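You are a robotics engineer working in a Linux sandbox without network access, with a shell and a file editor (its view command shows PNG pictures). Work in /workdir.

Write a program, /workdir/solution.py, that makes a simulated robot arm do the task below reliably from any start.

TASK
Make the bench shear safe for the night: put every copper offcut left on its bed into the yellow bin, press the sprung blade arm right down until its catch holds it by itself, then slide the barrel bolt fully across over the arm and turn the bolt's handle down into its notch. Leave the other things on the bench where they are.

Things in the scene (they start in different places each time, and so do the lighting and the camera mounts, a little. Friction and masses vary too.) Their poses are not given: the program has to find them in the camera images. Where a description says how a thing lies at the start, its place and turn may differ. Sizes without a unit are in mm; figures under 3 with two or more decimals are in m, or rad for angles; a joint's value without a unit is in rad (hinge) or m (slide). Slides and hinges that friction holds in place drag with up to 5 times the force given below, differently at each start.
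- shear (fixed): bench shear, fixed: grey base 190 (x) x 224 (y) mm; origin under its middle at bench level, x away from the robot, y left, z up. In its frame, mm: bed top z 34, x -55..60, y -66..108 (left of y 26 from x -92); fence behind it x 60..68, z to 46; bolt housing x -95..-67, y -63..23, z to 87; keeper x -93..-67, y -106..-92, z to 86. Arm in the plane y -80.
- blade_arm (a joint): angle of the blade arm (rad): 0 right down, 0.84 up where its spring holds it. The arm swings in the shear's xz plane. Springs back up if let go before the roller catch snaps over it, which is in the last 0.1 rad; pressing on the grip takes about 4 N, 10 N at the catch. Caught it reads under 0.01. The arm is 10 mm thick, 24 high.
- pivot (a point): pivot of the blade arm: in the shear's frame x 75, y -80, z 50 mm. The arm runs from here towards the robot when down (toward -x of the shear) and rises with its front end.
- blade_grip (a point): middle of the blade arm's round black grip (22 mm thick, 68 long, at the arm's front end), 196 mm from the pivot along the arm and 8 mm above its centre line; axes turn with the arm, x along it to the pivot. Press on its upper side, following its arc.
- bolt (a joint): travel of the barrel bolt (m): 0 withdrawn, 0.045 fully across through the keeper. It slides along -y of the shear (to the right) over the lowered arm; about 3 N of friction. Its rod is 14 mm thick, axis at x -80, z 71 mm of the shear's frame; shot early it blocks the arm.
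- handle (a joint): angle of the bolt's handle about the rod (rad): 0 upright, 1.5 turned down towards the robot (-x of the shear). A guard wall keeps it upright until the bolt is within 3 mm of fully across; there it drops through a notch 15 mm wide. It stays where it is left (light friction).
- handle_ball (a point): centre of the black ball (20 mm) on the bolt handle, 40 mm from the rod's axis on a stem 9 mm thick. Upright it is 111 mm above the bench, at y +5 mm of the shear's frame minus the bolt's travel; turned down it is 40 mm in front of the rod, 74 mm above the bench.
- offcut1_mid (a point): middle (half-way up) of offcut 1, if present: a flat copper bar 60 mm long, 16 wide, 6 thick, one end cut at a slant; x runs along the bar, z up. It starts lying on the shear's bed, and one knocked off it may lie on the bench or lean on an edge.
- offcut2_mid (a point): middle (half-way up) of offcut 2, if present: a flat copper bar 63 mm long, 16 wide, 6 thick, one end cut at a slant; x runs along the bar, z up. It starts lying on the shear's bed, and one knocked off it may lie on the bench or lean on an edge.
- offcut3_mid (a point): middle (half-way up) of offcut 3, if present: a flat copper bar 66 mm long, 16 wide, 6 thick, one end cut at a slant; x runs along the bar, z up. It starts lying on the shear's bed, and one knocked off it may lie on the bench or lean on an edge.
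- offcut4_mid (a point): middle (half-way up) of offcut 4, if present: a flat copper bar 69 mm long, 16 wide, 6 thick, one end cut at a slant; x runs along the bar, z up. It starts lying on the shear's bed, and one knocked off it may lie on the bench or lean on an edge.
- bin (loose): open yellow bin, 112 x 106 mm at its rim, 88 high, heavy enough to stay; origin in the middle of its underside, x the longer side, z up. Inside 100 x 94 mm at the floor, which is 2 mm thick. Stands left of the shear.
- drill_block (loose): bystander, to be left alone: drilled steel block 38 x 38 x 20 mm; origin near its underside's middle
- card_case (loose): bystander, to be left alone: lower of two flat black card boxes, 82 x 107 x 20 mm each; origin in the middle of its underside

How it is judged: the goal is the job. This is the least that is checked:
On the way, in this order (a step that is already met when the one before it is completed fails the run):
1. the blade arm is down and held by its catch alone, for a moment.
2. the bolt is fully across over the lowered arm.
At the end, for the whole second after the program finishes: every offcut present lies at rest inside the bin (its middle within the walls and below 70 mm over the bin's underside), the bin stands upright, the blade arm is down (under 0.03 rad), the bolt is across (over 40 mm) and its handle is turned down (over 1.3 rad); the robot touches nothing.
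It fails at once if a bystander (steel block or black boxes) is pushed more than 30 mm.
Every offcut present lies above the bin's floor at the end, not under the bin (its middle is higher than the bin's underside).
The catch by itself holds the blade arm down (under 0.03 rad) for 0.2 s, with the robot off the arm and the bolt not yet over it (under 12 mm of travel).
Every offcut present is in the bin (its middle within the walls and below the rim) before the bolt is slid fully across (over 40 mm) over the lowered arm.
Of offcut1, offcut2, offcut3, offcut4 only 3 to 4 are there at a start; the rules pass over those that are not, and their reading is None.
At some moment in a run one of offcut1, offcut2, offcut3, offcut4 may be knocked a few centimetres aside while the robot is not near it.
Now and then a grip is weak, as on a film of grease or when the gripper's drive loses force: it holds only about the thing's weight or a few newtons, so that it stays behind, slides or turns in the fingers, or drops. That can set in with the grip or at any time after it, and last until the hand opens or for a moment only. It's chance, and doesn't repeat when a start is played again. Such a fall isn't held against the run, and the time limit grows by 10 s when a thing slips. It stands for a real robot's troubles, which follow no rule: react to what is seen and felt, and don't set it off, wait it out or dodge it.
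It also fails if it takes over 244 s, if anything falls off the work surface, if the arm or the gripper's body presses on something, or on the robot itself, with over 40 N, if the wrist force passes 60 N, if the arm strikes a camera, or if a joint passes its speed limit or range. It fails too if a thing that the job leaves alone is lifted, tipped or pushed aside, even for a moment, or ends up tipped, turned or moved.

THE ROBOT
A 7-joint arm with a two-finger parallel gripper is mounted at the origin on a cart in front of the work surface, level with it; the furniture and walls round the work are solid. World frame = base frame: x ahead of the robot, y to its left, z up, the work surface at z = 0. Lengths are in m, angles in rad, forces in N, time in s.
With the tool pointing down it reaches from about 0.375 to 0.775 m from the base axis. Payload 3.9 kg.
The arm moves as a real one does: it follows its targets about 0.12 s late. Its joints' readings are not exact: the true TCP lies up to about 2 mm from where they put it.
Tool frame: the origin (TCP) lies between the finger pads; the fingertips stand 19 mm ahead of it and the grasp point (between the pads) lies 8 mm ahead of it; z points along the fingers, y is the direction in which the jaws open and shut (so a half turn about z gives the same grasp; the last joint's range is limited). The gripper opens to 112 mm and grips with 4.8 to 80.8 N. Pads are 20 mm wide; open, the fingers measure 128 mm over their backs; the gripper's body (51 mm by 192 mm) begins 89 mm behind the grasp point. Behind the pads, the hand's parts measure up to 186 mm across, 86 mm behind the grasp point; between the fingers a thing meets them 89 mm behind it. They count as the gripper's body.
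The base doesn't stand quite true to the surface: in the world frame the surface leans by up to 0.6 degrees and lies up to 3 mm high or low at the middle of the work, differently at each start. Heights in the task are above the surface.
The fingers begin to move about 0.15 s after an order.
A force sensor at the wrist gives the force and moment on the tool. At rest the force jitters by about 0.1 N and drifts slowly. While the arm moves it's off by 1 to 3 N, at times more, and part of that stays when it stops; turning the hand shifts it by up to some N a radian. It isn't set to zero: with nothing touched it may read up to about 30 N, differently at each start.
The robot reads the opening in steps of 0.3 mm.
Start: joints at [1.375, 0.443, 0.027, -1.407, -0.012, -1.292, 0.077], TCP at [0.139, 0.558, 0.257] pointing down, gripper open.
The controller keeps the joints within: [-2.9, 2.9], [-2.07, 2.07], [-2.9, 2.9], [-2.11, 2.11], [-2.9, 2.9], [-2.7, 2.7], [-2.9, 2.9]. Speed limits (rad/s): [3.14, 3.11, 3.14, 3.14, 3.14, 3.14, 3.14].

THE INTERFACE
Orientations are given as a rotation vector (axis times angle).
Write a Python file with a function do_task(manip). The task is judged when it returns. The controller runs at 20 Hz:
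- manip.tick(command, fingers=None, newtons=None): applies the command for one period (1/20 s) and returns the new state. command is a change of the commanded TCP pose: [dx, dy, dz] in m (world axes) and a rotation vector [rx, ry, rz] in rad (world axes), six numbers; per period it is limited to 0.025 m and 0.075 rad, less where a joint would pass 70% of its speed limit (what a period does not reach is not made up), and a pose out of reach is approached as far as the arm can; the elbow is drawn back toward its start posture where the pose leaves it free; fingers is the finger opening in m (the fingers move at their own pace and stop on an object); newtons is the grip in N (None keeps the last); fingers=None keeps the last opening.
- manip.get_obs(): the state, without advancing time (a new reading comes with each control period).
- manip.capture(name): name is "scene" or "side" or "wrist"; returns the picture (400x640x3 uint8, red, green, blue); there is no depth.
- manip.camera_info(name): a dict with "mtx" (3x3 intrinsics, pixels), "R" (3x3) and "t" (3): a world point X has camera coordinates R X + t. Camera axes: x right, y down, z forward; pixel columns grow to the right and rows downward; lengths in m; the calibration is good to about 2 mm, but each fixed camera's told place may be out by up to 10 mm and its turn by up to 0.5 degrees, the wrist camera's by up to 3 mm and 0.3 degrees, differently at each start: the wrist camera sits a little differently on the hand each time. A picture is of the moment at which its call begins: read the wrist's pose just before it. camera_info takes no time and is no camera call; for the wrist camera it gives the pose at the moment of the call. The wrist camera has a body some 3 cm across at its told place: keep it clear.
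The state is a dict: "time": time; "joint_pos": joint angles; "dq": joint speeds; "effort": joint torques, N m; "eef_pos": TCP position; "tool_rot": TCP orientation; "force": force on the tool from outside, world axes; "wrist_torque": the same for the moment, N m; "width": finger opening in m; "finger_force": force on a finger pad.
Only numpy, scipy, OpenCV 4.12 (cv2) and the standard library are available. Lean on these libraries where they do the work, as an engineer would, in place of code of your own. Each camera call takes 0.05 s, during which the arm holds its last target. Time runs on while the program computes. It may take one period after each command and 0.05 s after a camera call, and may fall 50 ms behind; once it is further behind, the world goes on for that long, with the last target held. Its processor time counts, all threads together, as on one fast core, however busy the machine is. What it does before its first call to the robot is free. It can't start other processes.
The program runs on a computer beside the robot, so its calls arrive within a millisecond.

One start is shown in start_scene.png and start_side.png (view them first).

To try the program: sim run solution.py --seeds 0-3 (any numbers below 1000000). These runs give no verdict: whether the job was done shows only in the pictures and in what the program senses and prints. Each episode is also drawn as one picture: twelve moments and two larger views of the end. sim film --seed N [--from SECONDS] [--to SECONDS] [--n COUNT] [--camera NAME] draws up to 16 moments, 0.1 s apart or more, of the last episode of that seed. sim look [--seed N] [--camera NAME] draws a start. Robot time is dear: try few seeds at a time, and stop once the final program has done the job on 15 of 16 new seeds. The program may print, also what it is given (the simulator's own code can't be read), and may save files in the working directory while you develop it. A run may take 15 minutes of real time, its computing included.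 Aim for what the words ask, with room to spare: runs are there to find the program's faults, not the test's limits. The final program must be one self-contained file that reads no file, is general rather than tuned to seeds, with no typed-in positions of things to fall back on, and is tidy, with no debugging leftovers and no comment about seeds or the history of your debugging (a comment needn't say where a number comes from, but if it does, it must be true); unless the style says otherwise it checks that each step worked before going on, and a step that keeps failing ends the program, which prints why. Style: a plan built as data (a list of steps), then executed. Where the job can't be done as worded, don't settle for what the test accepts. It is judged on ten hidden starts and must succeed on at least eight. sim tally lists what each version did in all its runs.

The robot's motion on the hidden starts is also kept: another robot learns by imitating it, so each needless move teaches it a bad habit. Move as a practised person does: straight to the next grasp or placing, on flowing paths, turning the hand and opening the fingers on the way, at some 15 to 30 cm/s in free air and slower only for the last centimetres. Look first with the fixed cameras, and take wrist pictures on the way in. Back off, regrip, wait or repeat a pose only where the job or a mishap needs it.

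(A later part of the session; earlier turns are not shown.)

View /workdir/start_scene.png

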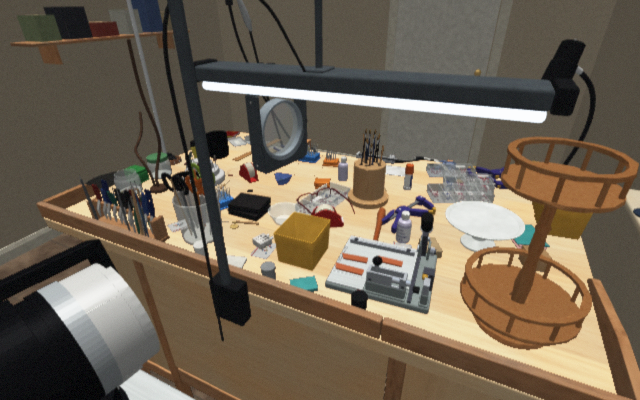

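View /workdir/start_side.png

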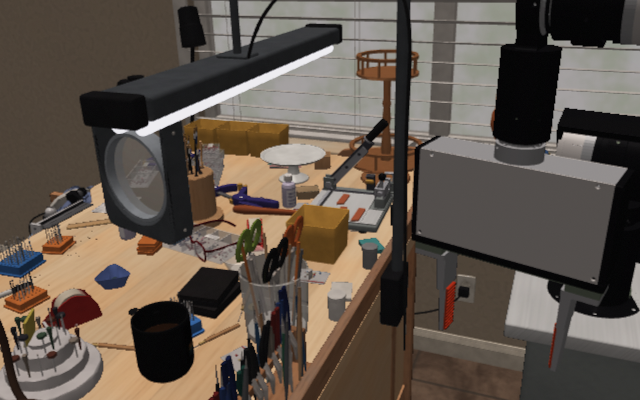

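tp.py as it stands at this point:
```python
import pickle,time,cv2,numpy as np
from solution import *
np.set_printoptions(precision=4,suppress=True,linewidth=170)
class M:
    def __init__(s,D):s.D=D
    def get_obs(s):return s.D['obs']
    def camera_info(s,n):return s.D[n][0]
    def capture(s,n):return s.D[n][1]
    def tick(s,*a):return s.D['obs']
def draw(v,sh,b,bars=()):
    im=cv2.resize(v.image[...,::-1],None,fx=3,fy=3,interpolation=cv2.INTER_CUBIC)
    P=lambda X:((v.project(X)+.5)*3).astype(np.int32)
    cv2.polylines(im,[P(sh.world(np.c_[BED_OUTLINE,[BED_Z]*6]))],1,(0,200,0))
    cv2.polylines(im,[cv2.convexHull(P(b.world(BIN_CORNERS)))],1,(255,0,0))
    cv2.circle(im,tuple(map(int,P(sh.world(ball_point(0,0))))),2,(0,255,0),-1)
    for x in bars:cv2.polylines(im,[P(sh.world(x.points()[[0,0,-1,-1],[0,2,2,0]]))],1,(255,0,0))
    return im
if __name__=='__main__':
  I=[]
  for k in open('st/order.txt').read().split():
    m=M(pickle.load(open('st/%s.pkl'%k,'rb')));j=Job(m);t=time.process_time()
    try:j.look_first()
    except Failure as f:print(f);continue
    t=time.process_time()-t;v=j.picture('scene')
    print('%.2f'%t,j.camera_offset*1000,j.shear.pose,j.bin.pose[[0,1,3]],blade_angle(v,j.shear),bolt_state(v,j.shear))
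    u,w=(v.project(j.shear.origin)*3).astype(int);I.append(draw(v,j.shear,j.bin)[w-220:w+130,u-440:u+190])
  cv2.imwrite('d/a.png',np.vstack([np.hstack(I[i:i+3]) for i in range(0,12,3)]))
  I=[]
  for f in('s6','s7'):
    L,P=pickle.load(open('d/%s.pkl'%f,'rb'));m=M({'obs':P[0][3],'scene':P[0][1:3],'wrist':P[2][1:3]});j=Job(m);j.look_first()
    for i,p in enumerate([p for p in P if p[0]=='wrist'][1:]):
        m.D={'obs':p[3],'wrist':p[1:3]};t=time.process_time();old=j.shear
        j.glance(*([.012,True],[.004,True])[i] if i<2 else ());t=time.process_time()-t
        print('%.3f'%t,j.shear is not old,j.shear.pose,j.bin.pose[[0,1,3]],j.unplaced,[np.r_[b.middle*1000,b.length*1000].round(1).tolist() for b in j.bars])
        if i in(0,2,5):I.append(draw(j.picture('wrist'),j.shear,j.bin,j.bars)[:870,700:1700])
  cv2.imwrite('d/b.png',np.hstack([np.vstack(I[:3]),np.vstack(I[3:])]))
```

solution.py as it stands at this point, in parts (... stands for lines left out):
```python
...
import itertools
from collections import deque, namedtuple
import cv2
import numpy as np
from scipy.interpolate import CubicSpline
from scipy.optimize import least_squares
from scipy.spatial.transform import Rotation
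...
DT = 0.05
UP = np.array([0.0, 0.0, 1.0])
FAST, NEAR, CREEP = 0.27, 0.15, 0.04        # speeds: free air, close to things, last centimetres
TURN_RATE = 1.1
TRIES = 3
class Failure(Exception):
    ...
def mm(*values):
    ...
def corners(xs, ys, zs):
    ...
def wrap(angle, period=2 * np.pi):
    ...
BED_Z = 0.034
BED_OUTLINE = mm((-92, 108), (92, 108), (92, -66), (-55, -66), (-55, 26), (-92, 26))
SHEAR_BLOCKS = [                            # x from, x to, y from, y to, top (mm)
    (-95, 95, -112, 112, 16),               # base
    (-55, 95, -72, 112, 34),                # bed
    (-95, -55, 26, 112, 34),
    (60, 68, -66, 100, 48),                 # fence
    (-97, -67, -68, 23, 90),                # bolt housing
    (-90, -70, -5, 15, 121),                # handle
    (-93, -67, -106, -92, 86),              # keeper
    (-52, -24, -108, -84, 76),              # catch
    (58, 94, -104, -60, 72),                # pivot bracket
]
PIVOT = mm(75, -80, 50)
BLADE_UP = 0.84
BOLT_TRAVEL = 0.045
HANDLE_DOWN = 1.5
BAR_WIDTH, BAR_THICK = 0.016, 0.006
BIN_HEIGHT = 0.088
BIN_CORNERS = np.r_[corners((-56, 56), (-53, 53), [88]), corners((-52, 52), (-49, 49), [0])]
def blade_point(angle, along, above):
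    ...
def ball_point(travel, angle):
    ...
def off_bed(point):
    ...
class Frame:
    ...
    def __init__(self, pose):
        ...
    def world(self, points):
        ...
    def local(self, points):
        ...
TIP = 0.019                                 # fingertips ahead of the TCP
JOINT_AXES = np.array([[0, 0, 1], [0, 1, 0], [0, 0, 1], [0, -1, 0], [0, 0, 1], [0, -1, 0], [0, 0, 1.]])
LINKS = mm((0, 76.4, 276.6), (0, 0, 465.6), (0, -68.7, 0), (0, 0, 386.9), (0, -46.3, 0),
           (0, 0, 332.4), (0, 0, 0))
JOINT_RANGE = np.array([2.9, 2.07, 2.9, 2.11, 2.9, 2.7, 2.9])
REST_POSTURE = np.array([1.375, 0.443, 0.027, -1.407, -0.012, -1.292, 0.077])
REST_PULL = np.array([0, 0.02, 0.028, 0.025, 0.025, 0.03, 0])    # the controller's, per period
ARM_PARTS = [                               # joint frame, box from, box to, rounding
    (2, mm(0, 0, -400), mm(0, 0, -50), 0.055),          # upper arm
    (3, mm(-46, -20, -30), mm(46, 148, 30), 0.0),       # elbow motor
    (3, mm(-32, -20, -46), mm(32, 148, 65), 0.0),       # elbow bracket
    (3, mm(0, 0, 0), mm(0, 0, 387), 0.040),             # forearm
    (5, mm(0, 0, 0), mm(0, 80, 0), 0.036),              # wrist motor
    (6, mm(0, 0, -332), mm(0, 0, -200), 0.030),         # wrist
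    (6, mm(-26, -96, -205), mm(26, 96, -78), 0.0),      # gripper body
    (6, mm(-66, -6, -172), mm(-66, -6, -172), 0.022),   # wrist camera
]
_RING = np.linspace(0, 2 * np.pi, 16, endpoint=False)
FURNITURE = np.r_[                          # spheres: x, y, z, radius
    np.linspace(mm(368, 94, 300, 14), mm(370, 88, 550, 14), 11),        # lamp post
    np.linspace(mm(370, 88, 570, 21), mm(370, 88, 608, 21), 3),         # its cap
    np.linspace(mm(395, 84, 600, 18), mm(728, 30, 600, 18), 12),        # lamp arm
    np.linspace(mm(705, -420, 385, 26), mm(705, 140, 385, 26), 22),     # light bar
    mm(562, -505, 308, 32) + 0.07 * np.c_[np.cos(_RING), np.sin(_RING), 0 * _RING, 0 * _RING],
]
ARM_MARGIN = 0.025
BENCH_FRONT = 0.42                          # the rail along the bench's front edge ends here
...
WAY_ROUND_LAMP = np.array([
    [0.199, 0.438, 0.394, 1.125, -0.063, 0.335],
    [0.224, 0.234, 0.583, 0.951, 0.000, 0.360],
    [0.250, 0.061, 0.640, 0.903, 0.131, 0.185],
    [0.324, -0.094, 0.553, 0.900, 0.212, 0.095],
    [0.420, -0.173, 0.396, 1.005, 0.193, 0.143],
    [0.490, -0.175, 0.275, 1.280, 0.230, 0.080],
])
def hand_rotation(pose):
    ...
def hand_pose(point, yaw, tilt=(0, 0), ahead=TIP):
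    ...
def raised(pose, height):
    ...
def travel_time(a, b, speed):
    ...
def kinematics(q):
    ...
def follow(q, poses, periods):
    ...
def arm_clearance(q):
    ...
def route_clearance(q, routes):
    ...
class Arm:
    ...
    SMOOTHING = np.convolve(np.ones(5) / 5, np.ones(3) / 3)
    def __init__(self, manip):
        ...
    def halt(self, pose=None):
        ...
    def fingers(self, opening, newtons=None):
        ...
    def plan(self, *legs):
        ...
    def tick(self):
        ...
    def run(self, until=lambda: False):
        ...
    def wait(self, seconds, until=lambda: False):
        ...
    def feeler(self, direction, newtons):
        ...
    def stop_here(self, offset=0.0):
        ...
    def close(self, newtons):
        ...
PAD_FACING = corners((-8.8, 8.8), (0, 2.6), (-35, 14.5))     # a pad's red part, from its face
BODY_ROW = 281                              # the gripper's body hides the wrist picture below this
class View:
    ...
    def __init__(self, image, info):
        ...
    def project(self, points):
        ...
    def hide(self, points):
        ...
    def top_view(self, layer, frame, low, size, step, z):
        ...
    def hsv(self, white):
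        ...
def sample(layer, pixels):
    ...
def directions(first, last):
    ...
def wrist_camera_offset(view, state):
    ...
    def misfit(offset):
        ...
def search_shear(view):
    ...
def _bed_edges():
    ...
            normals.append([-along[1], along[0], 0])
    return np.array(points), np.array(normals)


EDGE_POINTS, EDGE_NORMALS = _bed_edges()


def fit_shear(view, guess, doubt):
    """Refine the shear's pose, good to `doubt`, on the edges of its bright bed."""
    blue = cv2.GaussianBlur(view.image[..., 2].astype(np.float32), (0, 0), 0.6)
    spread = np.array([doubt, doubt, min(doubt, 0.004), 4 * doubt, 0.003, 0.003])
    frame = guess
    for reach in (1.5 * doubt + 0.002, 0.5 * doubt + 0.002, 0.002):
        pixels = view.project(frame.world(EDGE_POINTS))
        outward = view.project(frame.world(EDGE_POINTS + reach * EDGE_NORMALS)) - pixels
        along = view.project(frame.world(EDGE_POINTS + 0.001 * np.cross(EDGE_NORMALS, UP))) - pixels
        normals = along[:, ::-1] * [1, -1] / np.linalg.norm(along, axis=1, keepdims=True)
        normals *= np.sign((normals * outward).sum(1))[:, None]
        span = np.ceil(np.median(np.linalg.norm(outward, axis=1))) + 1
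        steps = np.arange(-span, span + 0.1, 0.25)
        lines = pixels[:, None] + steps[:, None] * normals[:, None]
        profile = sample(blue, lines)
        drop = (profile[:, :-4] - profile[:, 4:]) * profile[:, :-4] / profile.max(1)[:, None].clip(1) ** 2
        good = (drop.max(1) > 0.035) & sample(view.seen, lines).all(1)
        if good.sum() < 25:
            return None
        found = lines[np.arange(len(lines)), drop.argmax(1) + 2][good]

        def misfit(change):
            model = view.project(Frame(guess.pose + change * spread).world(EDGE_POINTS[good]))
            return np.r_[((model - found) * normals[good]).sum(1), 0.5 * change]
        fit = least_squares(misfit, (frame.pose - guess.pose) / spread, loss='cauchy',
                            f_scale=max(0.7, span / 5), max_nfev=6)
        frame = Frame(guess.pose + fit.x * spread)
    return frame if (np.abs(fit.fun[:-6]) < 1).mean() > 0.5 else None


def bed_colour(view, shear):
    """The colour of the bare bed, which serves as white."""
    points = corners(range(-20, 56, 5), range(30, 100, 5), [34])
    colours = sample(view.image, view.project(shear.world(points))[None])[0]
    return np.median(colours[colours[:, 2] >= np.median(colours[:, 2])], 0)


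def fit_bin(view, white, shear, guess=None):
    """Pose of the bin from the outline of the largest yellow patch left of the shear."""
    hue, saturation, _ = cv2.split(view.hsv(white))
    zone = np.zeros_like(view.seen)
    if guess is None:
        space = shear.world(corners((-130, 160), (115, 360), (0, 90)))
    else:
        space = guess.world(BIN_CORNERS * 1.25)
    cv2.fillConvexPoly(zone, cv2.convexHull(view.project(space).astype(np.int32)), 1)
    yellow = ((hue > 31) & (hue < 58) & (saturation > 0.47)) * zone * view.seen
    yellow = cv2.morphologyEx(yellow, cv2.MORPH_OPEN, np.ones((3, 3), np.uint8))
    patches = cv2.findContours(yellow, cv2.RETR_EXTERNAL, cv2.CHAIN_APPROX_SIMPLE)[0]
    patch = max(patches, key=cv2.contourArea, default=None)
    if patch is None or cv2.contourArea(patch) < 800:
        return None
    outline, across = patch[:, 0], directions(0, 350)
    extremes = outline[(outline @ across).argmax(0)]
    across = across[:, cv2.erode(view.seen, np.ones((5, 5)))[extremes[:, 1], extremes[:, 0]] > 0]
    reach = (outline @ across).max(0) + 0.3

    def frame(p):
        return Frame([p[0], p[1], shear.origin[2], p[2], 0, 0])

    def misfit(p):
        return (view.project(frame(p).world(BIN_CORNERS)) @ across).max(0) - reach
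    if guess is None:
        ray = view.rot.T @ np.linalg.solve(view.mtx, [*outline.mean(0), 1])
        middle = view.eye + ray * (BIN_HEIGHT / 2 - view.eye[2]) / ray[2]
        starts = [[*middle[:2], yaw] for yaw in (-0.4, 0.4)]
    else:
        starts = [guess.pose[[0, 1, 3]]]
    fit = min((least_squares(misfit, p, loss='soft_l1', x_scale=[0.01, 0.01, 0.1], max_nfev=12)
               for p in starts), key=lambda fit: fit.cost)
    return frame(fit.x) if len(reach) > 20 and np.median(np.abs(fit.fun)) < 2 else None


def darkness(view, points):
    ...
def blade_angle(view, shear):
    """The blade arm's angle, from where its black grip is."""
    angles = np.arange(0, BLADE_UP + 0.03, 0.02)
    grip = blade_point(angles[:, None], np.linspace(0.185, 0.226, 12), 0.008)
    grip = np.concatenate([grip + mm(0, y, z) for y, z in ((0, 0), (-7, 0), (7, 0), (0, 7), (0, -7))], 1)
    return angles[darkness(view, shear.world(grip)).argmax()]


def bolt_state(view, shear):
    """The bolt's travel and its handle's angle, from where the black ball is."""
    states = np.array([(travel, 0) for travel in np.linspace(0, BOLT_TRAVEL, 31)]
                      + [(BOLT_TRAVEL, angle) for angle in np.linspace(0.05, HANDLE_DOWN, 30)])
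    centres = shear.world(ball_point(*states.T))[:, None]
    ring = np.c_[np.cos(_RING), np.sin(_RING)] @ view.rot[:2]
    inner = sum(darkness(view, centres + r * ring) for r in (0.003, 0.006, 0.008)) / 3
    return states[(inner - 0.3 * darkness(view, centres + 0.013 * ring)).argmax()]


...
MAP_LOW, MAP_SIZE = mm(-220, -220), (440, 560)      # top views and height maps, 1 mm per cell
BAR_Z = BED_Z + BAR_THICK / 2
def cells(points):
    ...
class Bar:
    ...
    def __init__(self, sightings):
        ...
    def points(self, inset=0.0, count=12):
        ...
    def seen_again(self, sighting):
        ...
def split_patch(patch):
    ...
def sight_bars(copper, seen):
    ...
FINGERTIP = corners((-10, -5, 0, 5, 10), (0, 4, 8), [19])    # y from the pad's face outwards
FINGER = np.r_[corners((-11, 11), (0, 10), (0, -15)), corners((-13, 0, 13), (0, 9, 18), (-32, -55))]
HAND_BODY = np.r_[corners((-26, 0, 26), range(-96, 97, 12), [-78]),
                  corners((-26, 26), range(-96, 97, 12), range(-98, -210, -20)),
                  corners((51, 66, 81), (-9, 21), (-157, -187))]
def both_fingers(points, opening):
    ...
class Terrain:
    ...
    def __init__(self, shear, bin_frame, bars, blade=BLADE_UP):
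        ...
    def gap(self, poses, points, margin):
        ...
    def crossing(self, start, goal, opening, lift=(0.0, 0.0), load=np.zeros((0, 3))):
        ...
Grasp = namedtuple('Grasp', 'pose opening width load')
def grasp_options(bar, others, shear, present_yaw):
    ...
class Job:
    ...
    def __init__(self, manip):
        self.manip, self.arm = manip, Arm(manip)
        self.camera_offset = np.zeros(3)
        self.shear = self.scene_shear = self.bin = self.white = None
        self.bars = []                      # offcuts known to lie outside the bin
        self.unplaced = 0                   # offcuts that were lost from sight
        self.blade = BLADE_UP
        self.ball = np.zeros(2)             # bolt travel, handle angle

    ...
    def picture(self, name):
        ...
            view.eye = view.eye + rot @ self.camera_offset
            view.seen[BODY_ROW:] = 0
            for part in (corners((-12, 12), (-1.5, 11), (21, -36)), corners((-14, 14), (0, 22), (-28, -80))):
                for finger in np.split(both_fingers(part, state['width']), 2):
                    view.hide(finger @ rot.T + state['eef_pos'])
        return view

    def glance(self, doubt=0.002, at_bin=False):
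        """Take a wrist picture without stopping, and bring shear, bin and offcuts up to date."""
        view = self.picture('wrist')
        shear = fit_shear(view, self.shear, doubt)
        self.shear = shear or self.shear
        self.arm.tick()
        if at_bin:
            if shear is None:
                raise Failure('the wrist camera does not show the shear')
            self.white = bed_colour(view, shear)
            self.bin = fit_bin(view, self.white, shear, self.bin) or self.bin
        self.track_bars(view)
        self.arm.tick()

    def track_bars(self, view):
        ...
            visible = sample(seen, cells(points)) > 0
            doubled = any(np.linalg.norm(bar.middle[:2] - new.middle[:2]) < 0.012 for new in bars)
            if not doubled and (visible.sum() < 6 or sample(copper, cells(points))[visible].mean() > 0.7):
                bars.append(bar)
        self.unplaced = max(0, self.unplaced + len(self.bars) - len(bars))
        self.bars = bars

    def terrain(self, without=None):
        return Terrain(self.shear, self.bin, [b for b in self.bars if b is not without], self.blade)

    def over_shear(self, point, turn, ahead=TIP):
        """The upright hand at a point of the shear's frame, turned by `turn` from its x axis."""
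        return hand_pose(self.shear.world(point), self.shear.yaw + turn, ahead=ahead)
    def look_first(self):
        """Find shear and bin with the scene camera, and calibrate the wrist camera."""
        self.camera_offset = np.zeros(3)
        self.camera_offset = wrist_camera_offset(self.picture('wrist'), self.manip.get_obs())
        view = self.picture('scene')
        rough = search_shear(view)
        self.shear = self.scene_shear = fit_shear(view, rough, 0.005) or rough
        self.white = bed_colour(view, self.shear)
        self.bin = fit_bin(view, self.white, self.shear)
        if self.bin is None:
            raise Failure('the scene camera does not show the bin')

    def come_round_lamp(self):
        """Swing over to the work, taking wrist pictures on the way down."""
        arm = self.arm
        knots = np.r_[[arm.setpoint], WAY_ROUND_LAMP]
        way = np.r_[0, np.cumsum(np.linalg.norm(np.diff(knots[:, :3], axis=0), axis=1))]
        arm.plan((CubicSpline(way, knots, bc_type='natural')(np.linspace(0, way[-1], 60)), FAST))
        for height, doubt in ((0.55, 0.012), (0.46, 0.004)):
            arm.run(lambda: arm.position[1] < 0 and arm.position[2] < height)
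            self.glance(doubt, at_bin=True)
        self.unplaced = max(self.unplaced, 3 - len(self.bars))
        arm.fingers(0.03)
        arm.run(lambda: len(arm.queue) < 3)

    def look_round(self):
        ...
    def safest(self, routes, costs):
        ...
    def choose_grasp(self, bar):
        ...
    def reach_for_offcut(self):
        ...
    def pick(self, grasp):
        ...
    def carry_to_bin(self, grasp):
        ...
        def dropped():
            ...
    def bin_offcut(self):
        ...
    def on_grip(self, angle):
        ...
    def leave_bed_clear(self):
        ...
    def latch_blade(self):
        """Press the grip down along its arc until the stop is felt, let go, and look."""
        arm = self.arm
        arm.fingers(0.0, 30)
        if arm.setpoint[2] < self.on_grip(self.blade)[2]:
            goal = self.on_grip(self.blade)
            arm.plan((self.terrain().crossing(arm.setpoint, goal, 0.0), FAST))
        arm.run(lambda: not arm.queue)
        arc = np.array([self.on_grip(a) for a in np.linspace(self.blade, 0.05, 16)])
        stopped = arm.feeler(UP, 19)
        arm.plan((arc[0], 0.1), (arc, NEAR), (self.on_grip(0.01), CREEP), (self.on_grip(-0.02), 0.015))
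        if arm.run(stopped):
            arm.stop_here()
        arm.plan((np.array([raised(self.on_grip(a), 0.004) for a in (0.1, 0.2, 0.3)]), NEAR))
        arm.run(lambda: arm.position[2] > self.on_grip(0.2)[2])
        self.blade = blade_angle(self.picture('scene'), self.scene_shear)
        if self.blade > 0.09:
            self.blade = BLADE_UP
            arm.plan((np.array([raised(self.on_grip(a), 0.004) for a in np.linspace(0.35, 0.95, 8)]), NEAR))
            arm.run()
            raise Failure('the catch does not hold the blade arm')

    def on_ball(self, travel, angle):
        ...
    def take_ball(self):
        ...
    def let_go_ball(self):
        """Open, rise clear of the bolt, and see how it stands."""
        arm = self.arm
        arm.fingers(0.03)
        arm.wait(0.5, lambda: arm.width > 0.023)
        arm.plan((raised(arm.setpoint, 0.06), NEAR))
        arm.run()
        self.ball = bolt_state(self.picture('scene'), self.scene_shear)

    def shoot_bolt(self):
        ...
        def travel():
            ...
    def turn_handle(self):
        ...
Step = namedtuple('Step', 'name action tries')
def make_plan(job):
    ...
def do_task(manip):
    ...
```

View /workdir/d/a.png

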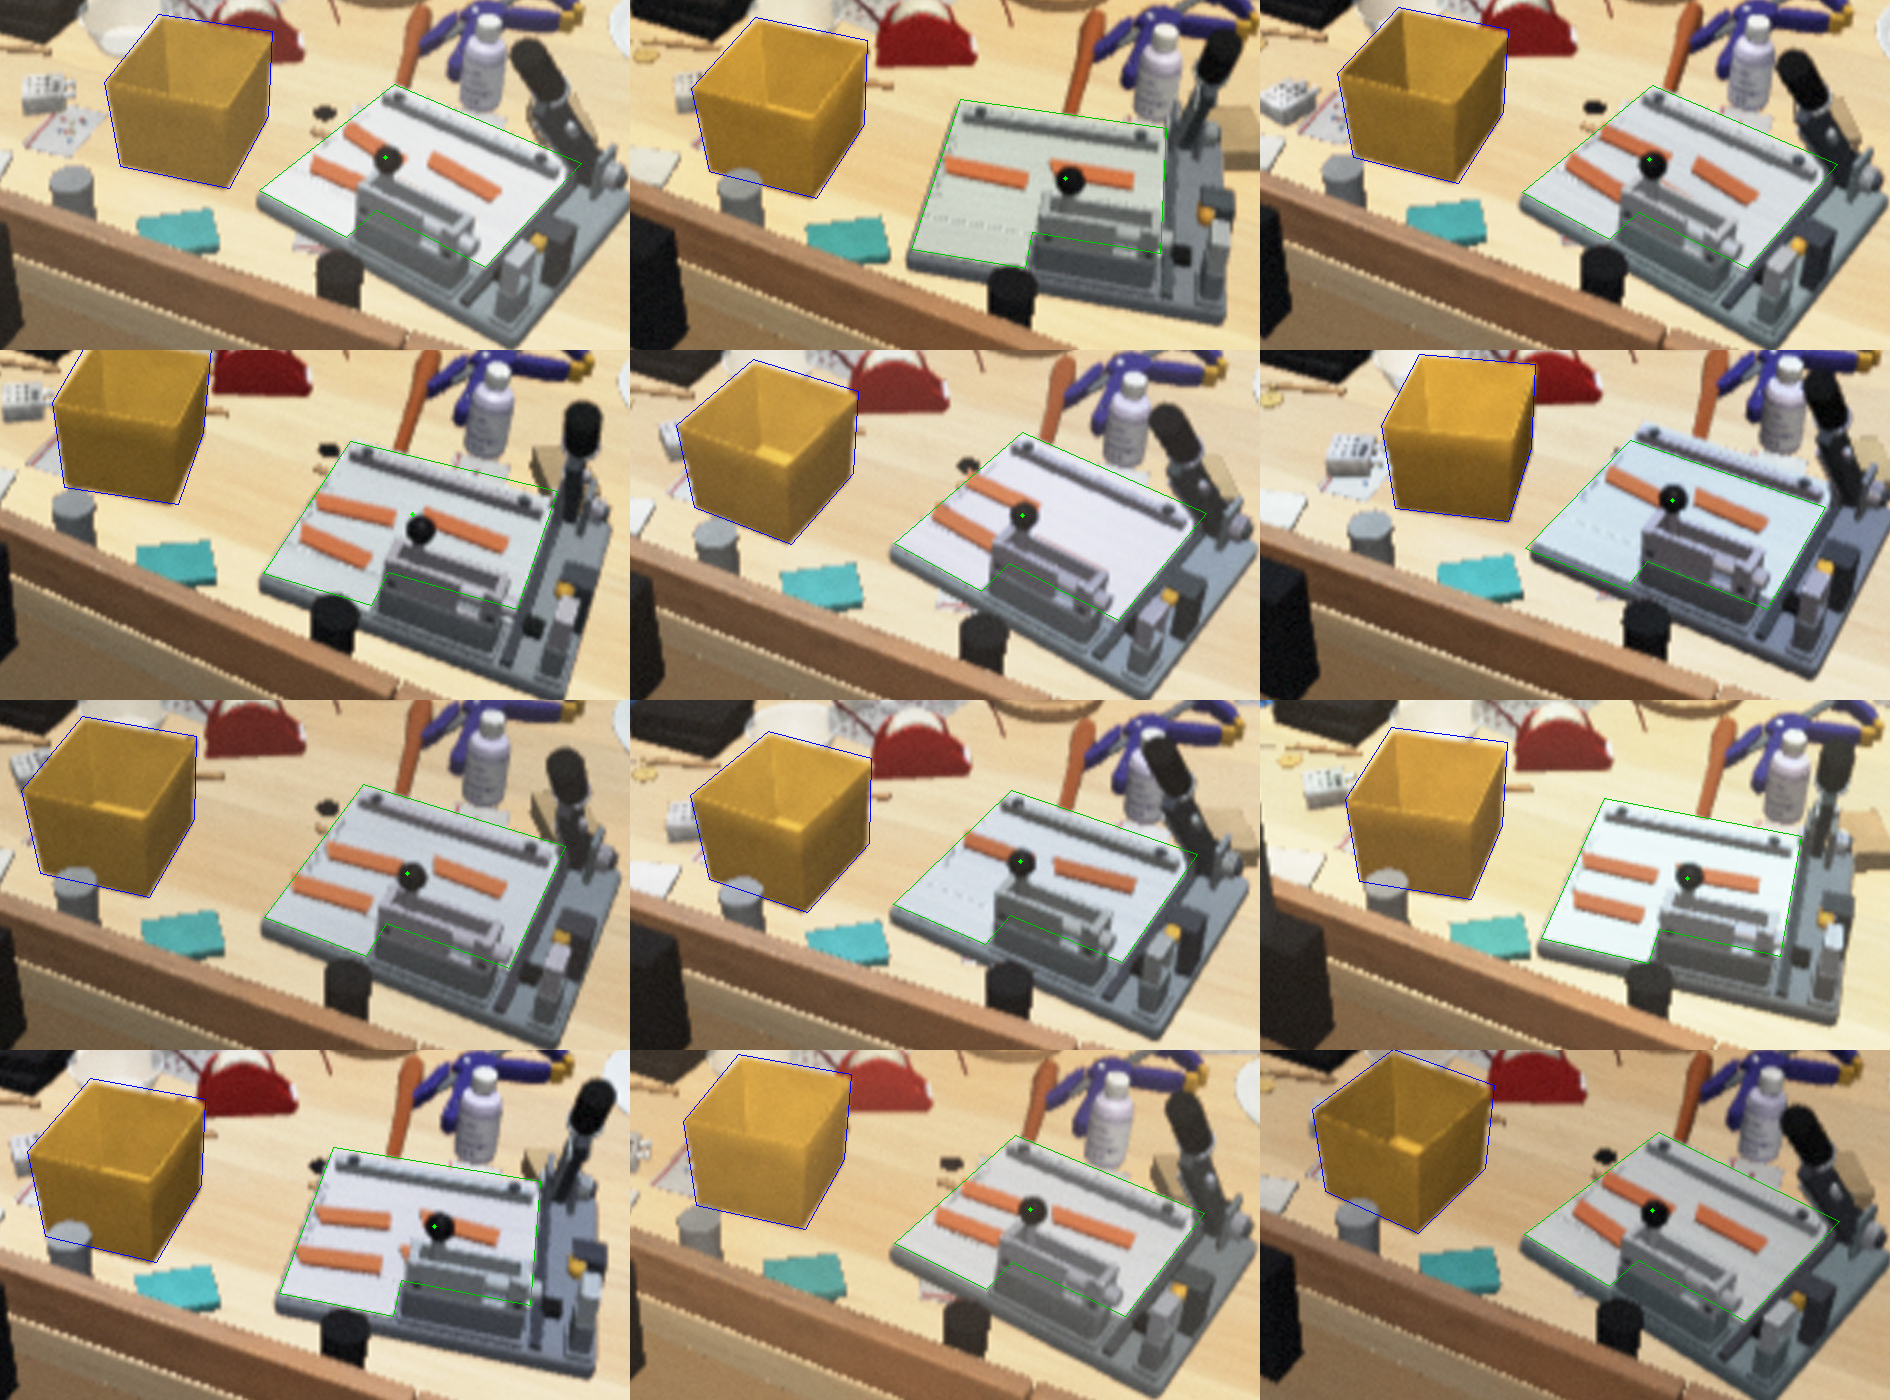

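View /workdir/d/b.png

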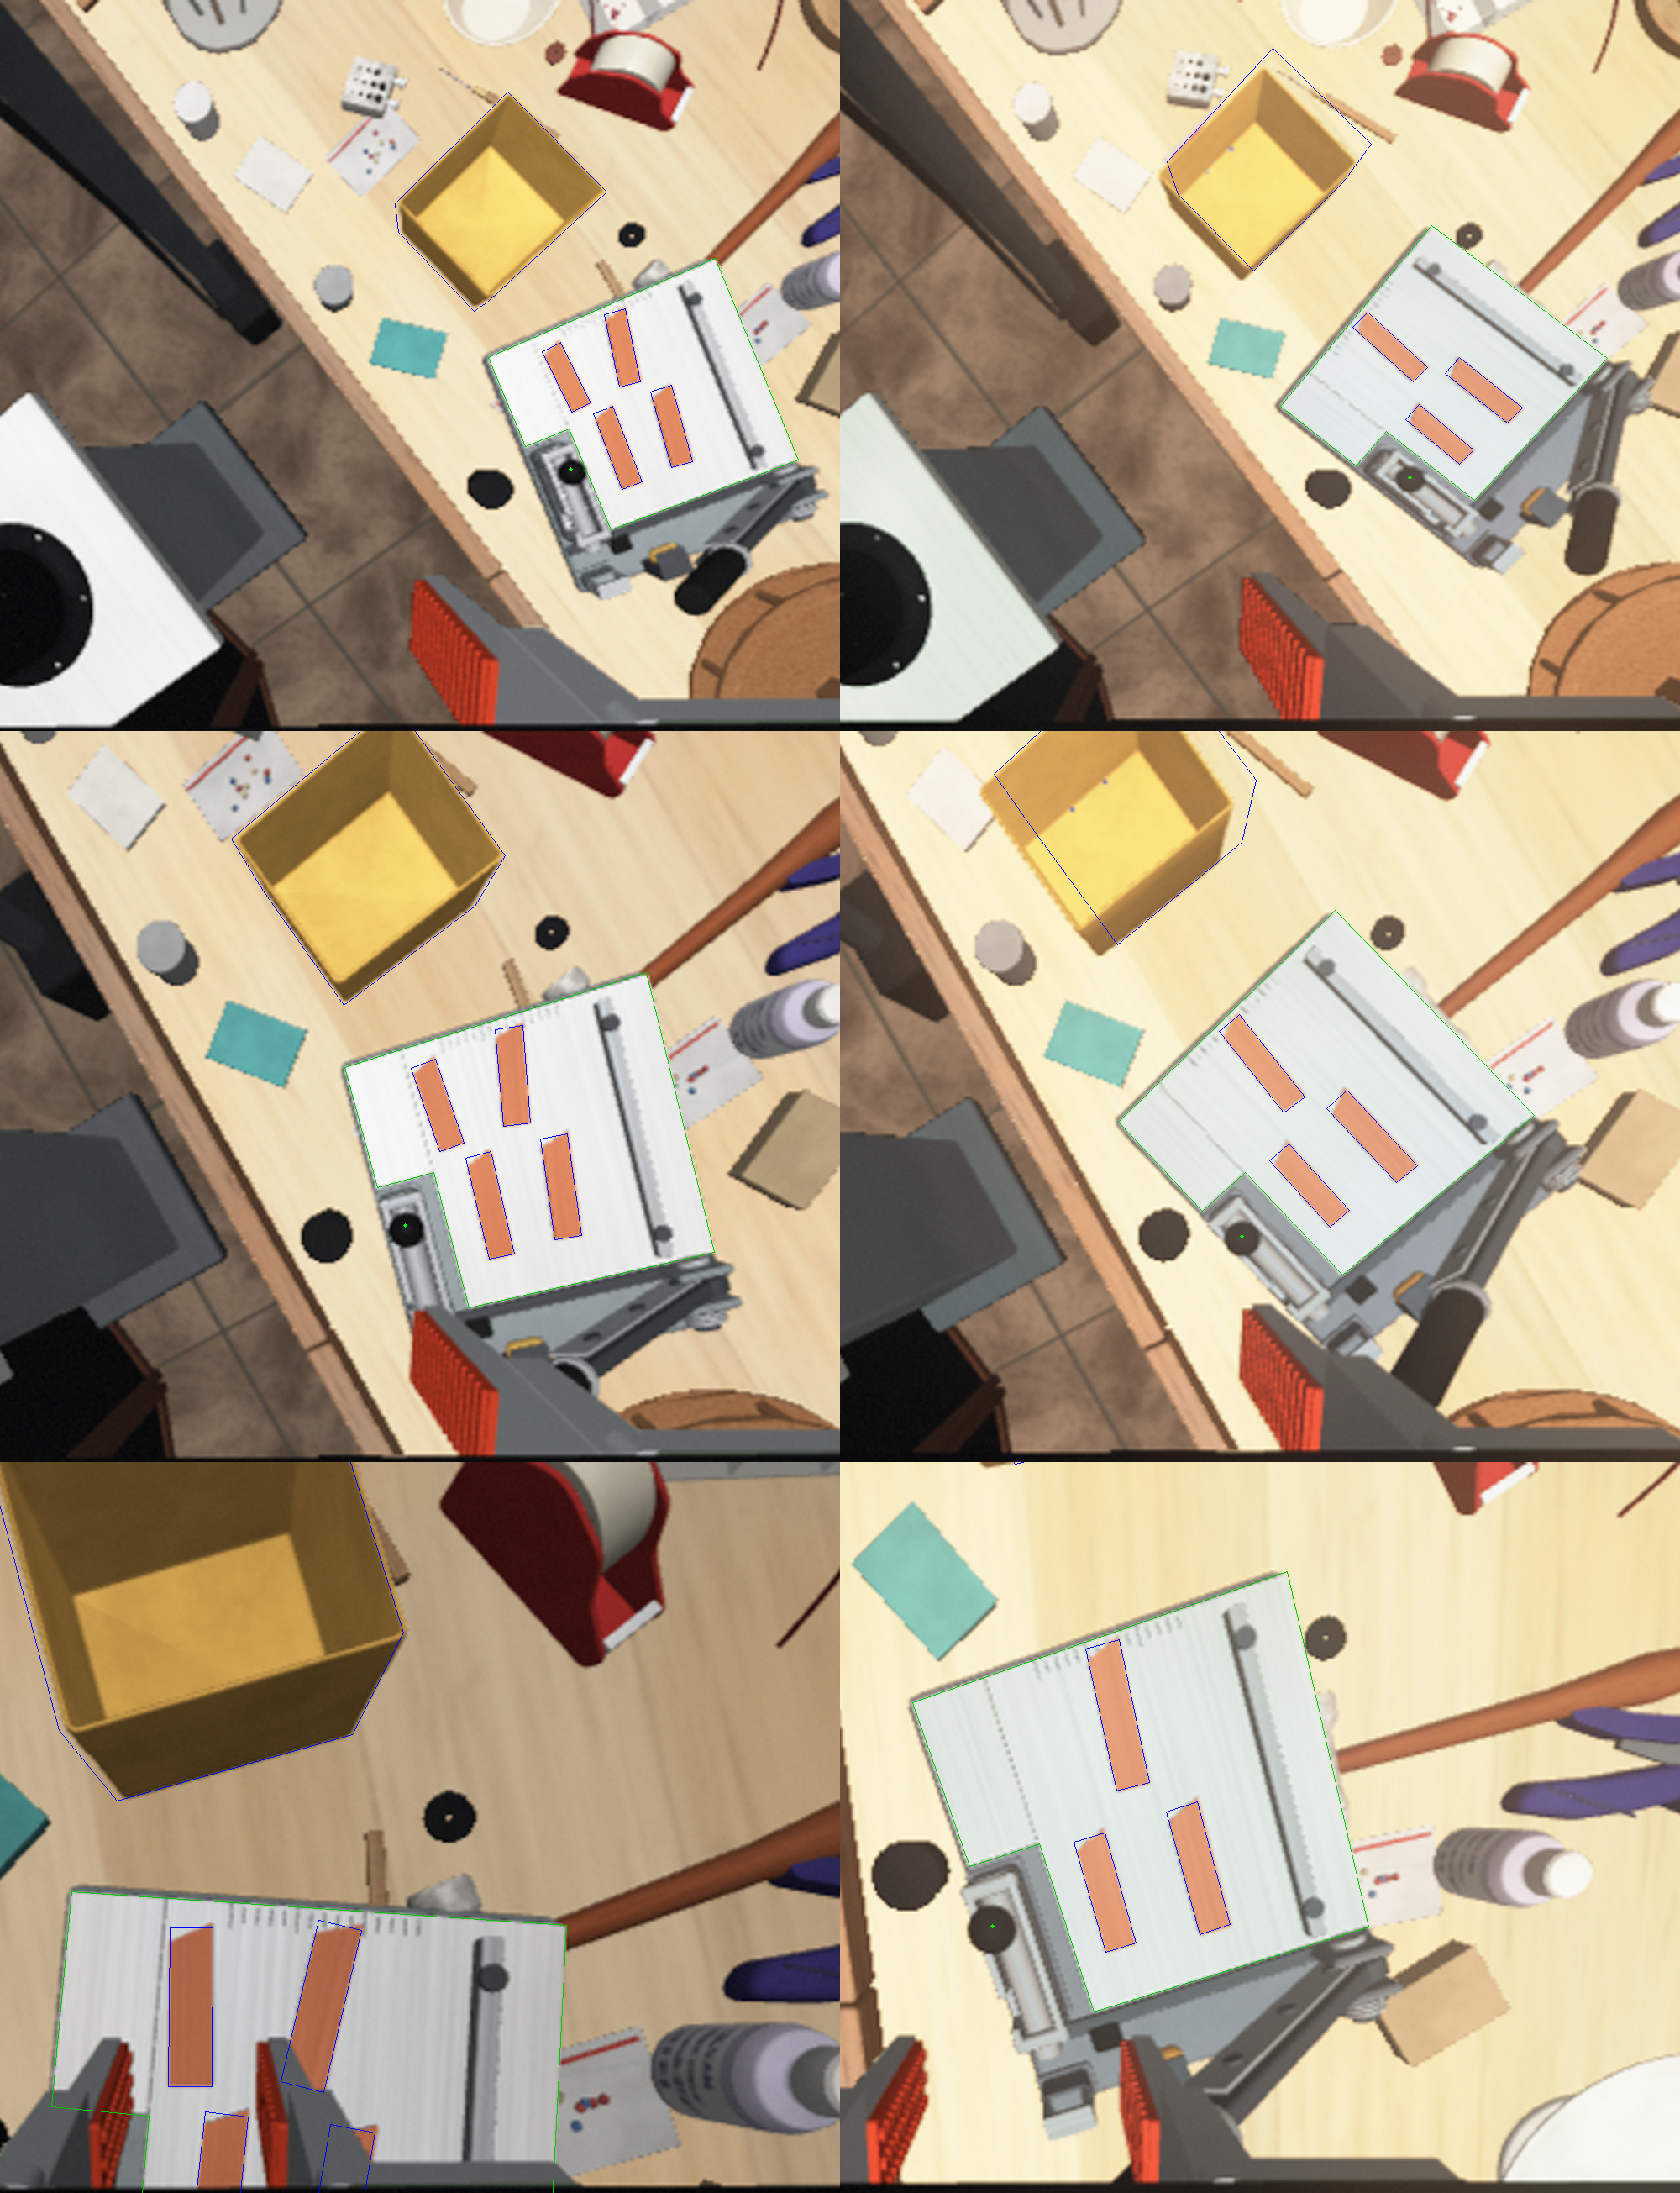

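```bash
cd /workdir; python3 - <<'E'
s=open('solution.py').read()
a=s.index("def fit_shear(");b=s.index("def bed_colour(")
s=s[:a]+'''def edge_strength(view, shear, reach):
    """Offsets across the bed's outline, and the fall in brightness at each (points, offsets)."""
    blue = cv2.GaussianBlur(view.image[..., 2].astype(np.float32), (0, 0), 0.6)
    step = np.linalg.norm(view.eye - shear.origin) / view.mtx[0, 0] / 4
    offsets = np.arange(-(reach // step) - 2, reach // step + 3) * step
    lines = view.project(shear.world(EDGE_POINTS[:, None] + offsets[:, None] * EDGE_NORMALS[:, None]))
    profile = sample(blue, lines) * sample(view.seen, lines).all(1)[:, None]
    profile /= np.percentile(profile, 95) + 1
    return offsets[2:-2], (profile[:, :-4] - profile[:, 4:]) * profile[:, :-4]


def align_shear(view, guess):
    """The pose within some 25 mm of a guess that gathers the most edge along the bed's outline."""
    offsets, strength = edge_strength(view, guess, 0.04)
    strength = cv2.dilate(strength.clip(0, 0.08), np.ones((1, 7)))
    moves = corners(range(-24, 25, 3), range(-24, 25, 3), range(-100, 101, 25))     # x, y, yaw
    shifts = moves @ np.c_[EDGE_NORMALS[:, :2], np.cross(EDGE_POINTS, EDGE_NORMALS)[:, 2]].T
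    index = ((shifts - offsets[0]) / (offsets[1] - offsets[0])).astype(int).clip(0, len(offsets) - 1)
    x, y, turn = moves[strength[np.arange(len(strength)), index].sum(1).argmax()]
    return Frame(np.r_[guess.world(np.array([x, y, 0])), guess.yaw + turn, 0, 0])


def fit_shear(view, guess):
    """Refine the shear's pose on the edges of its bright bed; None if too few of them show."""
    spread = np.array([0.002, 0.002, 0.002, 0.01, 0.002, 0.002])
    shear = guess
    for reach in (0.005, 0.003):
        offsets, strength = edge_strength(view, shear, reach)
        good = strength.max(1) > 0.03
        if good.sum() < 25:
            return None
        points, normals = EDGE_POINTS[good], EDGE_NORMALS[good]
        edges = points + offsets[strength.argmax(1)][good, None] * normals
        found = view.project(shear.world(edges))
        across = (view.project(shear.world(edges + 0.001 * np.cross(normals, UP))) - found)[:, ::-1]
        across *= [1, -1] / np.linalg.norm(across, axis=1, keepdims=True)

        def misfit(change):
            model = view.project(Frame(guess.pose + change * spread).world(points))
            return np.r_[np.arcsinh(3 * ((model - found) * across).sum(1)) / 3, 0.5 * change]
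        fit = least_squares(misfit, (shear.pose - guess.pose) / spread, max_nfev=5)
        shear = Frame(guess.pose + fit.x * spread)
    return shear if np.median(np.abs(fit.fun[:-6])) < 0.5 else None


'''+s[b:]
s=s.replace('''    yellow = ((hue > 31) & (hue < 58) & (saturation > 0.47)) * zone * view.seen
''','''    warm = ((hue > 29) & (hue < 60)) * zone * view.seen
    if not warm.any():
        return None
    wood, paint = np.percentile(saturation[warm > 0], [20, 95])
    yellow = warm * (saturation > 0.45 * wood + 0.55 * paint)
''').replace("guess.world(BIN_CORNERS * 1.25)","guess.world(BIN_CORNERS * [1.6, 1.6, 1])")
a=s.index("def bolt_state(");b=s.index("# ------",a)
s=s[:a]+'''def ball_likeness(view, centres):
    """How much the picture looks like the black ball at each of the world points."""
    ring = np.c_[np.cos(_RING), np.sin(_RING)] @ view.rot[:2]
    shade = [darkness(view, centres[:, None] + r * ring) for r in (0.003, 0.006, 0.0085, 0.012)]
    return np.mean(shade[:3], 0) - 0.3 * shade[3]


def ball_shift(view, expected, reach):
    """How far, across the line of sight, the ball shows from the expected world point."""
    steps = np.linspace(-reach, reach, 25) * 1000
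    shifts = corners(steps, steps, [0]) @ view.rot
    return shifts[ball_likeness(view, expected + shifts).argmax()]


def bolt_state(view, shear):
    """The bolt's travel and its handle's angle, from where the black ball is."""
    states = np.array([(travel, 0) for travel in np.linspace(0, BOLT_TRAVEL, 31)]
                      + [(BOLT_TRAVEL, angle) for angle in np.linspace(0.05, HANDLE_DOWN, 30)])
    return states[ball_likeness(view, shear.world(ball_point(*states.T))).argmax()]


'''+s[b:]
s=s.replace('''    def glance(self, doubt=0.002, at_bin=False):''','''    def glance(self, first=False, at_bin=False):''')
s=s.replace("shear = fit_shear(view, self.shear, doubt)","shear = fit_shear(view, align_shear(view, self.shear) if first else self.shear)")
s=s.replace('''        view = self.picture('scene')
        rough = search_shear(view)
        self.shear = self.scene_shear = fit_shear(view, rough, 0.005) or rough
''','''        view = self.first_view = self.picture('scene')
        self.shear = search_shear(view)
''')
s=s.replace("self.shear = self.scene_shear = self.bin = self.white = None","self.first_view = self.shear = self.bin = self.white = None")
s=s.replace('''        for height, doubt in ((0.55, 0.012), (0.46, 0.004)):''','''        for height, first in ((0.55, True), (0.46, False)):''').replace("self.glance(doubt, at_bin=True)","self.glance(first, at_bin=True)")
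s=s.replace("self.picture('scene'), self.scene_shear)","*self.scene())")
s=s.replace('''    def terrain(self''','''    def scene(self):
        """A scene picture and the shear's pose in it, corrected for that camera's error."""
        shift = ball_shift(self.first_view, self.shear.world(ball_point(0, 0)), 0.024)
        return self.picture('scene'), Frame(self.shear.pose + np.r_[shift, 0, 0, 0])

    def terrain(self''')
open('solution.py','w').write(s)
s=open('tp.py').read()
s=s.replace("j.glance(*([.012,True],[.004,True])[i] if i<2 else ())","j.glance(i==0,i<2)").replace("blade_angle(v,j.shear),bolt_state(v,j.shear)","blade_angle(*j.scene()),bolt_state(*j.scene())")
s=s.replace("        if i in(0,2,5)","""        v=j.picture('wrist');o,st=edge_strength(v,j.shear,.003);g=st.max(1)>.03;off=o[st.argmax(1)];key=np.r_[0,np.cumsum(np.abs(np.diff(EDGE_NORMALS,axis=0)).sum(1)>.1)]
        print('      edges',[round(np.mean(off[g&(key==k)])*1000,2) if (g&(key==k)).sum()>3 else None for k in range(6)],'ball',j.shear.rot.T@ball_shift(v,j.shear.world(ball_point(0,0)),.005)*1000)
        if i in(0,2,5)""")
s=s.replace("from solution import *","from solution import *\nnp.set_printoptions(legacy='1.25')")
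open('tp.py','w').write(s)
E
OMP_NUM_THREADS=1 OPENBLAS_NUM_THREADS=1 python3 tp.py | cut -c1-150
```

```text
0.06 [ 1.2546 -0.4853  0.4189] [ 0.574 -0.222  0.    -0.25   0.     0.   ] [0.5812 0.0065 0.1128] 0.84 [0. 0.]
0.07 [ 0.9665  2.3941 -0.2625] [ 0.57  -0.186  0.     0.25   0.     0.   ] [0.5457 0.0632 0.1487] 0.86 [0. 0.]
0.06 [ 1.5862 -0.0881 -1.149 ] [ 0.558 -0.21   0.    -0.2    0.     0.   ] [0.5532 0.0402 0.1406] 0.8200000000000001 [0. 0.]
0.06 [-0.3419  0.3495  0.8512] [ 0.558 -0.218  0.     0.05   0.     0.   ] [0.5564 0.0622 0.3189] 0.8 [0. 0.]
0.06 [-1.0315  0.3357 -2.7394] [ 0.578 -0.202  0.    -0.2    0.     0.   ] [ 0.5511  0.0627 -0.0327] 0.84 [0. 0.]
0.06 [-2.5346 -0.3111 -1.4737] [ 0.542 -0.186  0.    -0.05   0.     0.   ] [0.5729 0.0338 0.2891] 0.78 [0. 0.]
0.05 [-0.0829 -0.5435  1.9241] [ 0.586 -0.206  0.    -0.05   0.     0.   ] [0.5512 0.0786 0.1271] 0.84 [0.0015 0.    ]
0.06 [-0.1861  1.0745  0.4437] [ 0.566 -0.186  0.    -0.15   0.     0.   ] [ 0.5388  0.0609 -0.011 ] 0.84 [0. 0.]
0.07 [0.2488 1.3423 0.2109] [ 0.582 -0.186  0.     0.15   0.     0.   ] [0.5472 0.0547 0.2453] 0.8200000000000001 [0. 0.]
0.05 [-0.3576 -0.893   0.5   ] [ 0.578 -0.214  0.     0.15   0.     0.   ] [0.5335 0.0541 0.0956] 0.84 [0. 0.]
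0.05 [ 1.2477  2.2998 -2.0311] [ 0.586 -0.214  0.    -0.15   0.     0.   ] [0.573  0.0578 0.1409] 0.84 [0.0015 0.    ]
0.05 [ 1.7142 -0.7887 -1.7372] [ 0.55 -0.21  0.   -0.2   0.    0.  ] [0.528  0.0536 0.0027] 0.8200000000000001 [0. 0.]
0.05 [-1.3055  0.6881  1.7538] [ 0.566 -0.186  0.    -0.15   0.     0.   ] [0.5583 0.0278 0.1774] 0.8200000000000001 [0. 0.]
0.05 [-0.4047 -1.2588  0.9333] [ 0.578 -0.19   0.    -0.1    0.     0.   ] [0.5498 0.0584 0.0537] 0.8200000000000001 [0. 0.]
0.05 [ 0.8917 -0.1718  0.0425] [ 0.578 -0.202  0.     0.2    0.     0.   ] [0.5624 0.0424 0.1121] 0.84 [0. 0.]
0.06 [-0.5588  3.1552  1.7339] [ 0.562 -0.198  0.    -0.25   0.     0.   ] [0.5575 0.0391 0.0925] 0.8200000000000001 [0. 0.]
0.05 [1.3417 0.8741 1.0852] [ 0.542 -0.206  0.    -0.05   0.     0.   ] [ 0.5435  0.057  -0.0248] 0.8200000000000001 [0. 0.]
0.05 [-2.2198  0.7541  1.6592] [ 0.582 -0.214  0.    -0.05   0.     0.   ] [ 0.5819 -0.0017  0.0654] 0.84 [0. 0.]
0.06 [ 1.3181 -0.0374  1.6083] [ 0.57  -0.198  0.    -0.25   0.     0.   ] [0.5641 0.0448 0.0946] 0.8200000000000001 [0. 0.]
0.06 [ 0.1378  1.9433 -0.5192] [ 0.558 -0.182  0.    -0.2    0.     0.   ] [0.5506 0.0342 0.1613] 0.8200000000000001 [0. 0.]
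0.05 [-0.257   0.3333  0.6101] [ 0.574 -0.214  0.     0.05   0.     0.   ] [ 0.5799 -0.0047  0.0412] 0.8 [0. 0.]
0.04 [-1.3225  0.1375  0.5296] [ 0.586 -0.198  0.    -0.2    0.     0.   ] [0.5567 0.0766 0.1755] 0.84 [0. 0.]
0.05 [ 0.5199 -0.0228 -1.5993] [ 0.546 -0.222  0.     0.1    0.     0.   ] [0.528  0.0441 0.1662] 0.84 [0. 0.]
0.05 [0.2754 0.0168 1.8882] [ 0.574 -0.198  0.    -0.2    0.     0.   ] [0.5615 0.0374 0.0502] 0.8200000000000001 [0. 0.]
0.043 True [ 0.5643 -0.215   0.0008 -0.2429  0.0003 -0.0014] [0.5677 0.0061 0.1015] 0 [[-27.5, -3.5, 37.0, 67.0], [16.0, -3.9, 37.0, 63.8], [-42.6, 66
      edges [-0.28, 0.39, -0.32, 0.2, 0.12, 1.03] ball [-1.7972 -3.2853  0.4617]
0.037 True [ 0.5637 -0.2154  0.0018 -0.2432  0.0003 -0.0028] [0.5671 0.0057 0.0957] 0 [[-27.2, -3.7, 37.0, 66.7], [16.3, -3.6, 37.0, 64.1], [-42.5, 66
      edges [-0.36, 0.35, -0.5, 0.27, 0.0, 0.58] ball [-1.3116 -3.4837  0.454 ]
0.022 True [ 0.5642 -0.2161  0.0015 -0.2422  0.0007 -0.0039] [0.5671 0.0057 0.0957] 0 [[-27.2, -4.0, 37.0, 66.8], [16.3, -3.7, 37.0, 64.0], [-42.6, 66
      edges [-0.38, 0.33, -0.53, 0.14, -0.18, 0.53] ball [-1.331  -3.4943  0.5042]
0.116 True [ 0.5647 -0.2174  0.0017 -0.2437  0.0007 -0.0042] [0.5671 0.0057 0.0957] 0 [[-42.6, 67.0, 37.0, 56.9], [5.2, 71.4, 37.0, 60.2], [-27.2, -4.
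      edges [-0.09, 0.04, -1.1, 0.05, -0.72, 0.37] ball [-1.1396 -3.2303  0.2679]
0.018 True [ 0.5654 -0.2185  0.0018 -0.2445  0.0008 -0.0044] [0.5671 0.0057 0.0957] 0 [[-42.7, 67.4, 37.0, 57.4], [5.2, 71.8, 37.0, 60.6], [-27.2, -4.
      edges [-0.06, 0.11, None, None, -0.89, 0.0] ball [-1.2802 -2.3371 -0.1308]
0.017 True [ 0.5656 -0.2186  0.0016 -0.2435  0.0009 -0.0045] [0.5671 0.0057 0.0957] 0 [[-42.7, 67.8, 37.0, 58.5], [5.2, 71.8, 37.0, 60.6], [-27.2, -4.
      edges [-0.01, 0.03, None, None, None, 0.0] ball [4.6667 4.5367 0.0405]
0.011 False [ 0.5656 -0.2186  0.0016 -0.2435  0.0009 -0.0045] [0.5671 0.0057 0.0957] 0 [[-42.7, 67.8, 37.0, 58.5], [5.2, 71.8, 37.0, 60.6], [-27.2, -4
      edges [None, None, None, None, None, None] ball [-5.6206  4.286  -0.1984]
0.019 True [ 0.566  -0.2189  0.0017 -0.243   0.001  -0.0046] [0.5671 0.0057 0.0957] 0 [[-42.7, 67.8, 37.0, 58.5], [5.2, 71.8, 37.0, 60.6], [-27.2, -4.
      edges [0.0, -0.04, None, None, None, -0.02] ball [-3.4281 -4.4235 -0.3229]
0.019 True [ 0.566  -0.2189  0.0016 -0.2424  0.0011 -0.0046] [0.5671 0.0057 0.0957] 0 [[-42.7, 67.8, 37.0, 58.5], [5.2, 71.8, 37.0, 60.6], [-27.2, -4.
      edges [0.02, 0.0, None, None, None, 0.0] ball [-3.7735 -5.3018 -0.1141]
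0.031 True [ 0.5638 -0.1816 -0.0006  0.2428  0.0015 -0.0007] [0.5354 0.0626 0.0985] 0 [[16.3, -10.0, 37.0, 64.3], [-31.6, -7.5, 37.0, 57.5], [-1.0, 70
      edges [-0.35, 0.69, -0.44, 0.35, 0.12, 0.49] ball [-1.7851 -3.0786  0.0958]
0.027 True [ 0.5634 -0.1819 -0.0004  0.2419  0.0024 -0.0013] [0.5364 0.0654 0.0947] 0 [[16.3, -10.5, 37.0, 64.3], [-31.5, -7.7, 37.0, 57.9], [-1.0, 70
      edges [-0.22, 0.67, -0.5, 0.3, 0.11, 0.38] ball [-1.4272 -3.4422  0.0578]
0.024 True [ 0.5635 -0.1823 -0.0009  0.2413  0.0032 -0.0019] [0.5364 0.0654 0.0947] 0 [[16.2, -10.7, 37.0, 64.2], [-31.3, -7.7, 37.0, 57.6], [-0.9, 70
      edges [-0.34, 1.02, -0.46, 0.43, -0.09, 0.56] ball [-1.92   -3.3181  0.2467]
0.021 True [ 0.5637 -0.1828 -0.0007  0.2431  0.0038 -0.002 ] [0.5364 0.0654 0.0947] 0 [[16.3, -10.8, 37.0, 63.8], [-0.8, 70.4, 37.0, 66.5], [-31.3, -7
      edges [-0.27, 0.71, -0.58, 0.33, -0.32, 0.31] ball [-2.0656 -3.1261  0.1535]
0.019 True [ 0.5641 -0.184   0.0003  0.2385  0.0037 -0.0022] [0.5364 0.0654 0.0947] 0 [[-0.7, 70.6, 37.0, 66.6], [16.3, -10.8, 37.0, 63.8], [-31.3, -7
      edges [-0.07, 0.61, None, 0.06, -0.69, 0.14] ball [-0.2898  1.8342  0.155 ]
0.019 True [ 0.5631 -0.1833 -0.001   0.2406  0.0043 -0.0027] [0.5364 0.0654 0.0947] 0 [[16.5, -10.7, 37.0, 64.0], [-31.2, -7.7, 37.0, 57.6], [-0.6, 70
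      edges [-0.26, 0.7, -0.45, 0.2, -0.35, 0.57] ball [-1.3977 -2.9643  0.7375]
0.021 True [ 0.5638 -0.1828 -0.0015  0.2415  0.0073 -0.0034] [0.5364 0.0654 0.0947] 0 [[16.7, -10.5, 37.0, 64.3], [-31.1, -7.5, 37.0, 57.9], [-0.6, 70
      edges [-0.17, 0.25, -0.66, 0.08, -0.35, 0.57] ball [-1.6667 -2.449   0.6525]
0.020 True [ 0.563  -0.1819 -0.0021  0.2412  0.0067 -0.0023] [0.5364 0.0654 0.0947] 0 [[17.0, -10.5, 37.0, 65.0], [-31.0, -7.5, 37.0, 58.7], [-0.4, 70
      edges [-0.07, None, 0.03, -0.2, -0.57, 0.29] ball [-0.6977 -2.8319  0.0175]
0.021 True [ 0.5645 -0.1839  0.0003  0.2408  0.0068 -0.0021] [0.5364 0.0654 0.0947] 0 [[17.0, -10.5, 37.0, 65.0], [-31.0, -7.5, 37.0, 58.7], [-0.4, 70
      edges [-0.02, 0.44, None, None, None, 0.07] ball [-3.52   -4.1037 -0.3312]
0.018 True [ 0.5645 -0.1846  0.0003  0.2387  0.0059 -0.0018] [0.5364 0.0654 0.0947] 0 [[17.0, -10.5, 37.0, 65.0], [-31.0, -7.5, 37.0, 58.7], [-0.4, 70
      edges [-0.04, 0.44, None, None, None, 0.4] ball [-3.7891 -2.2864 -0.1829]
0.018 True [ 0.5644 -0.1844  0.0007  0.2397  0.005  -0.0017] [0.5364 0.0654 0.0947] 0 [[17.0, -10.5, 37.0, 65.0], [-31.0, -7.5, 37.0, 58.7], [-0.4, 70
      edges [-0.03, 0.32, None, None, -1.08, 0.32] ball [-2.0551 -3.6377  0.774 ]
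```

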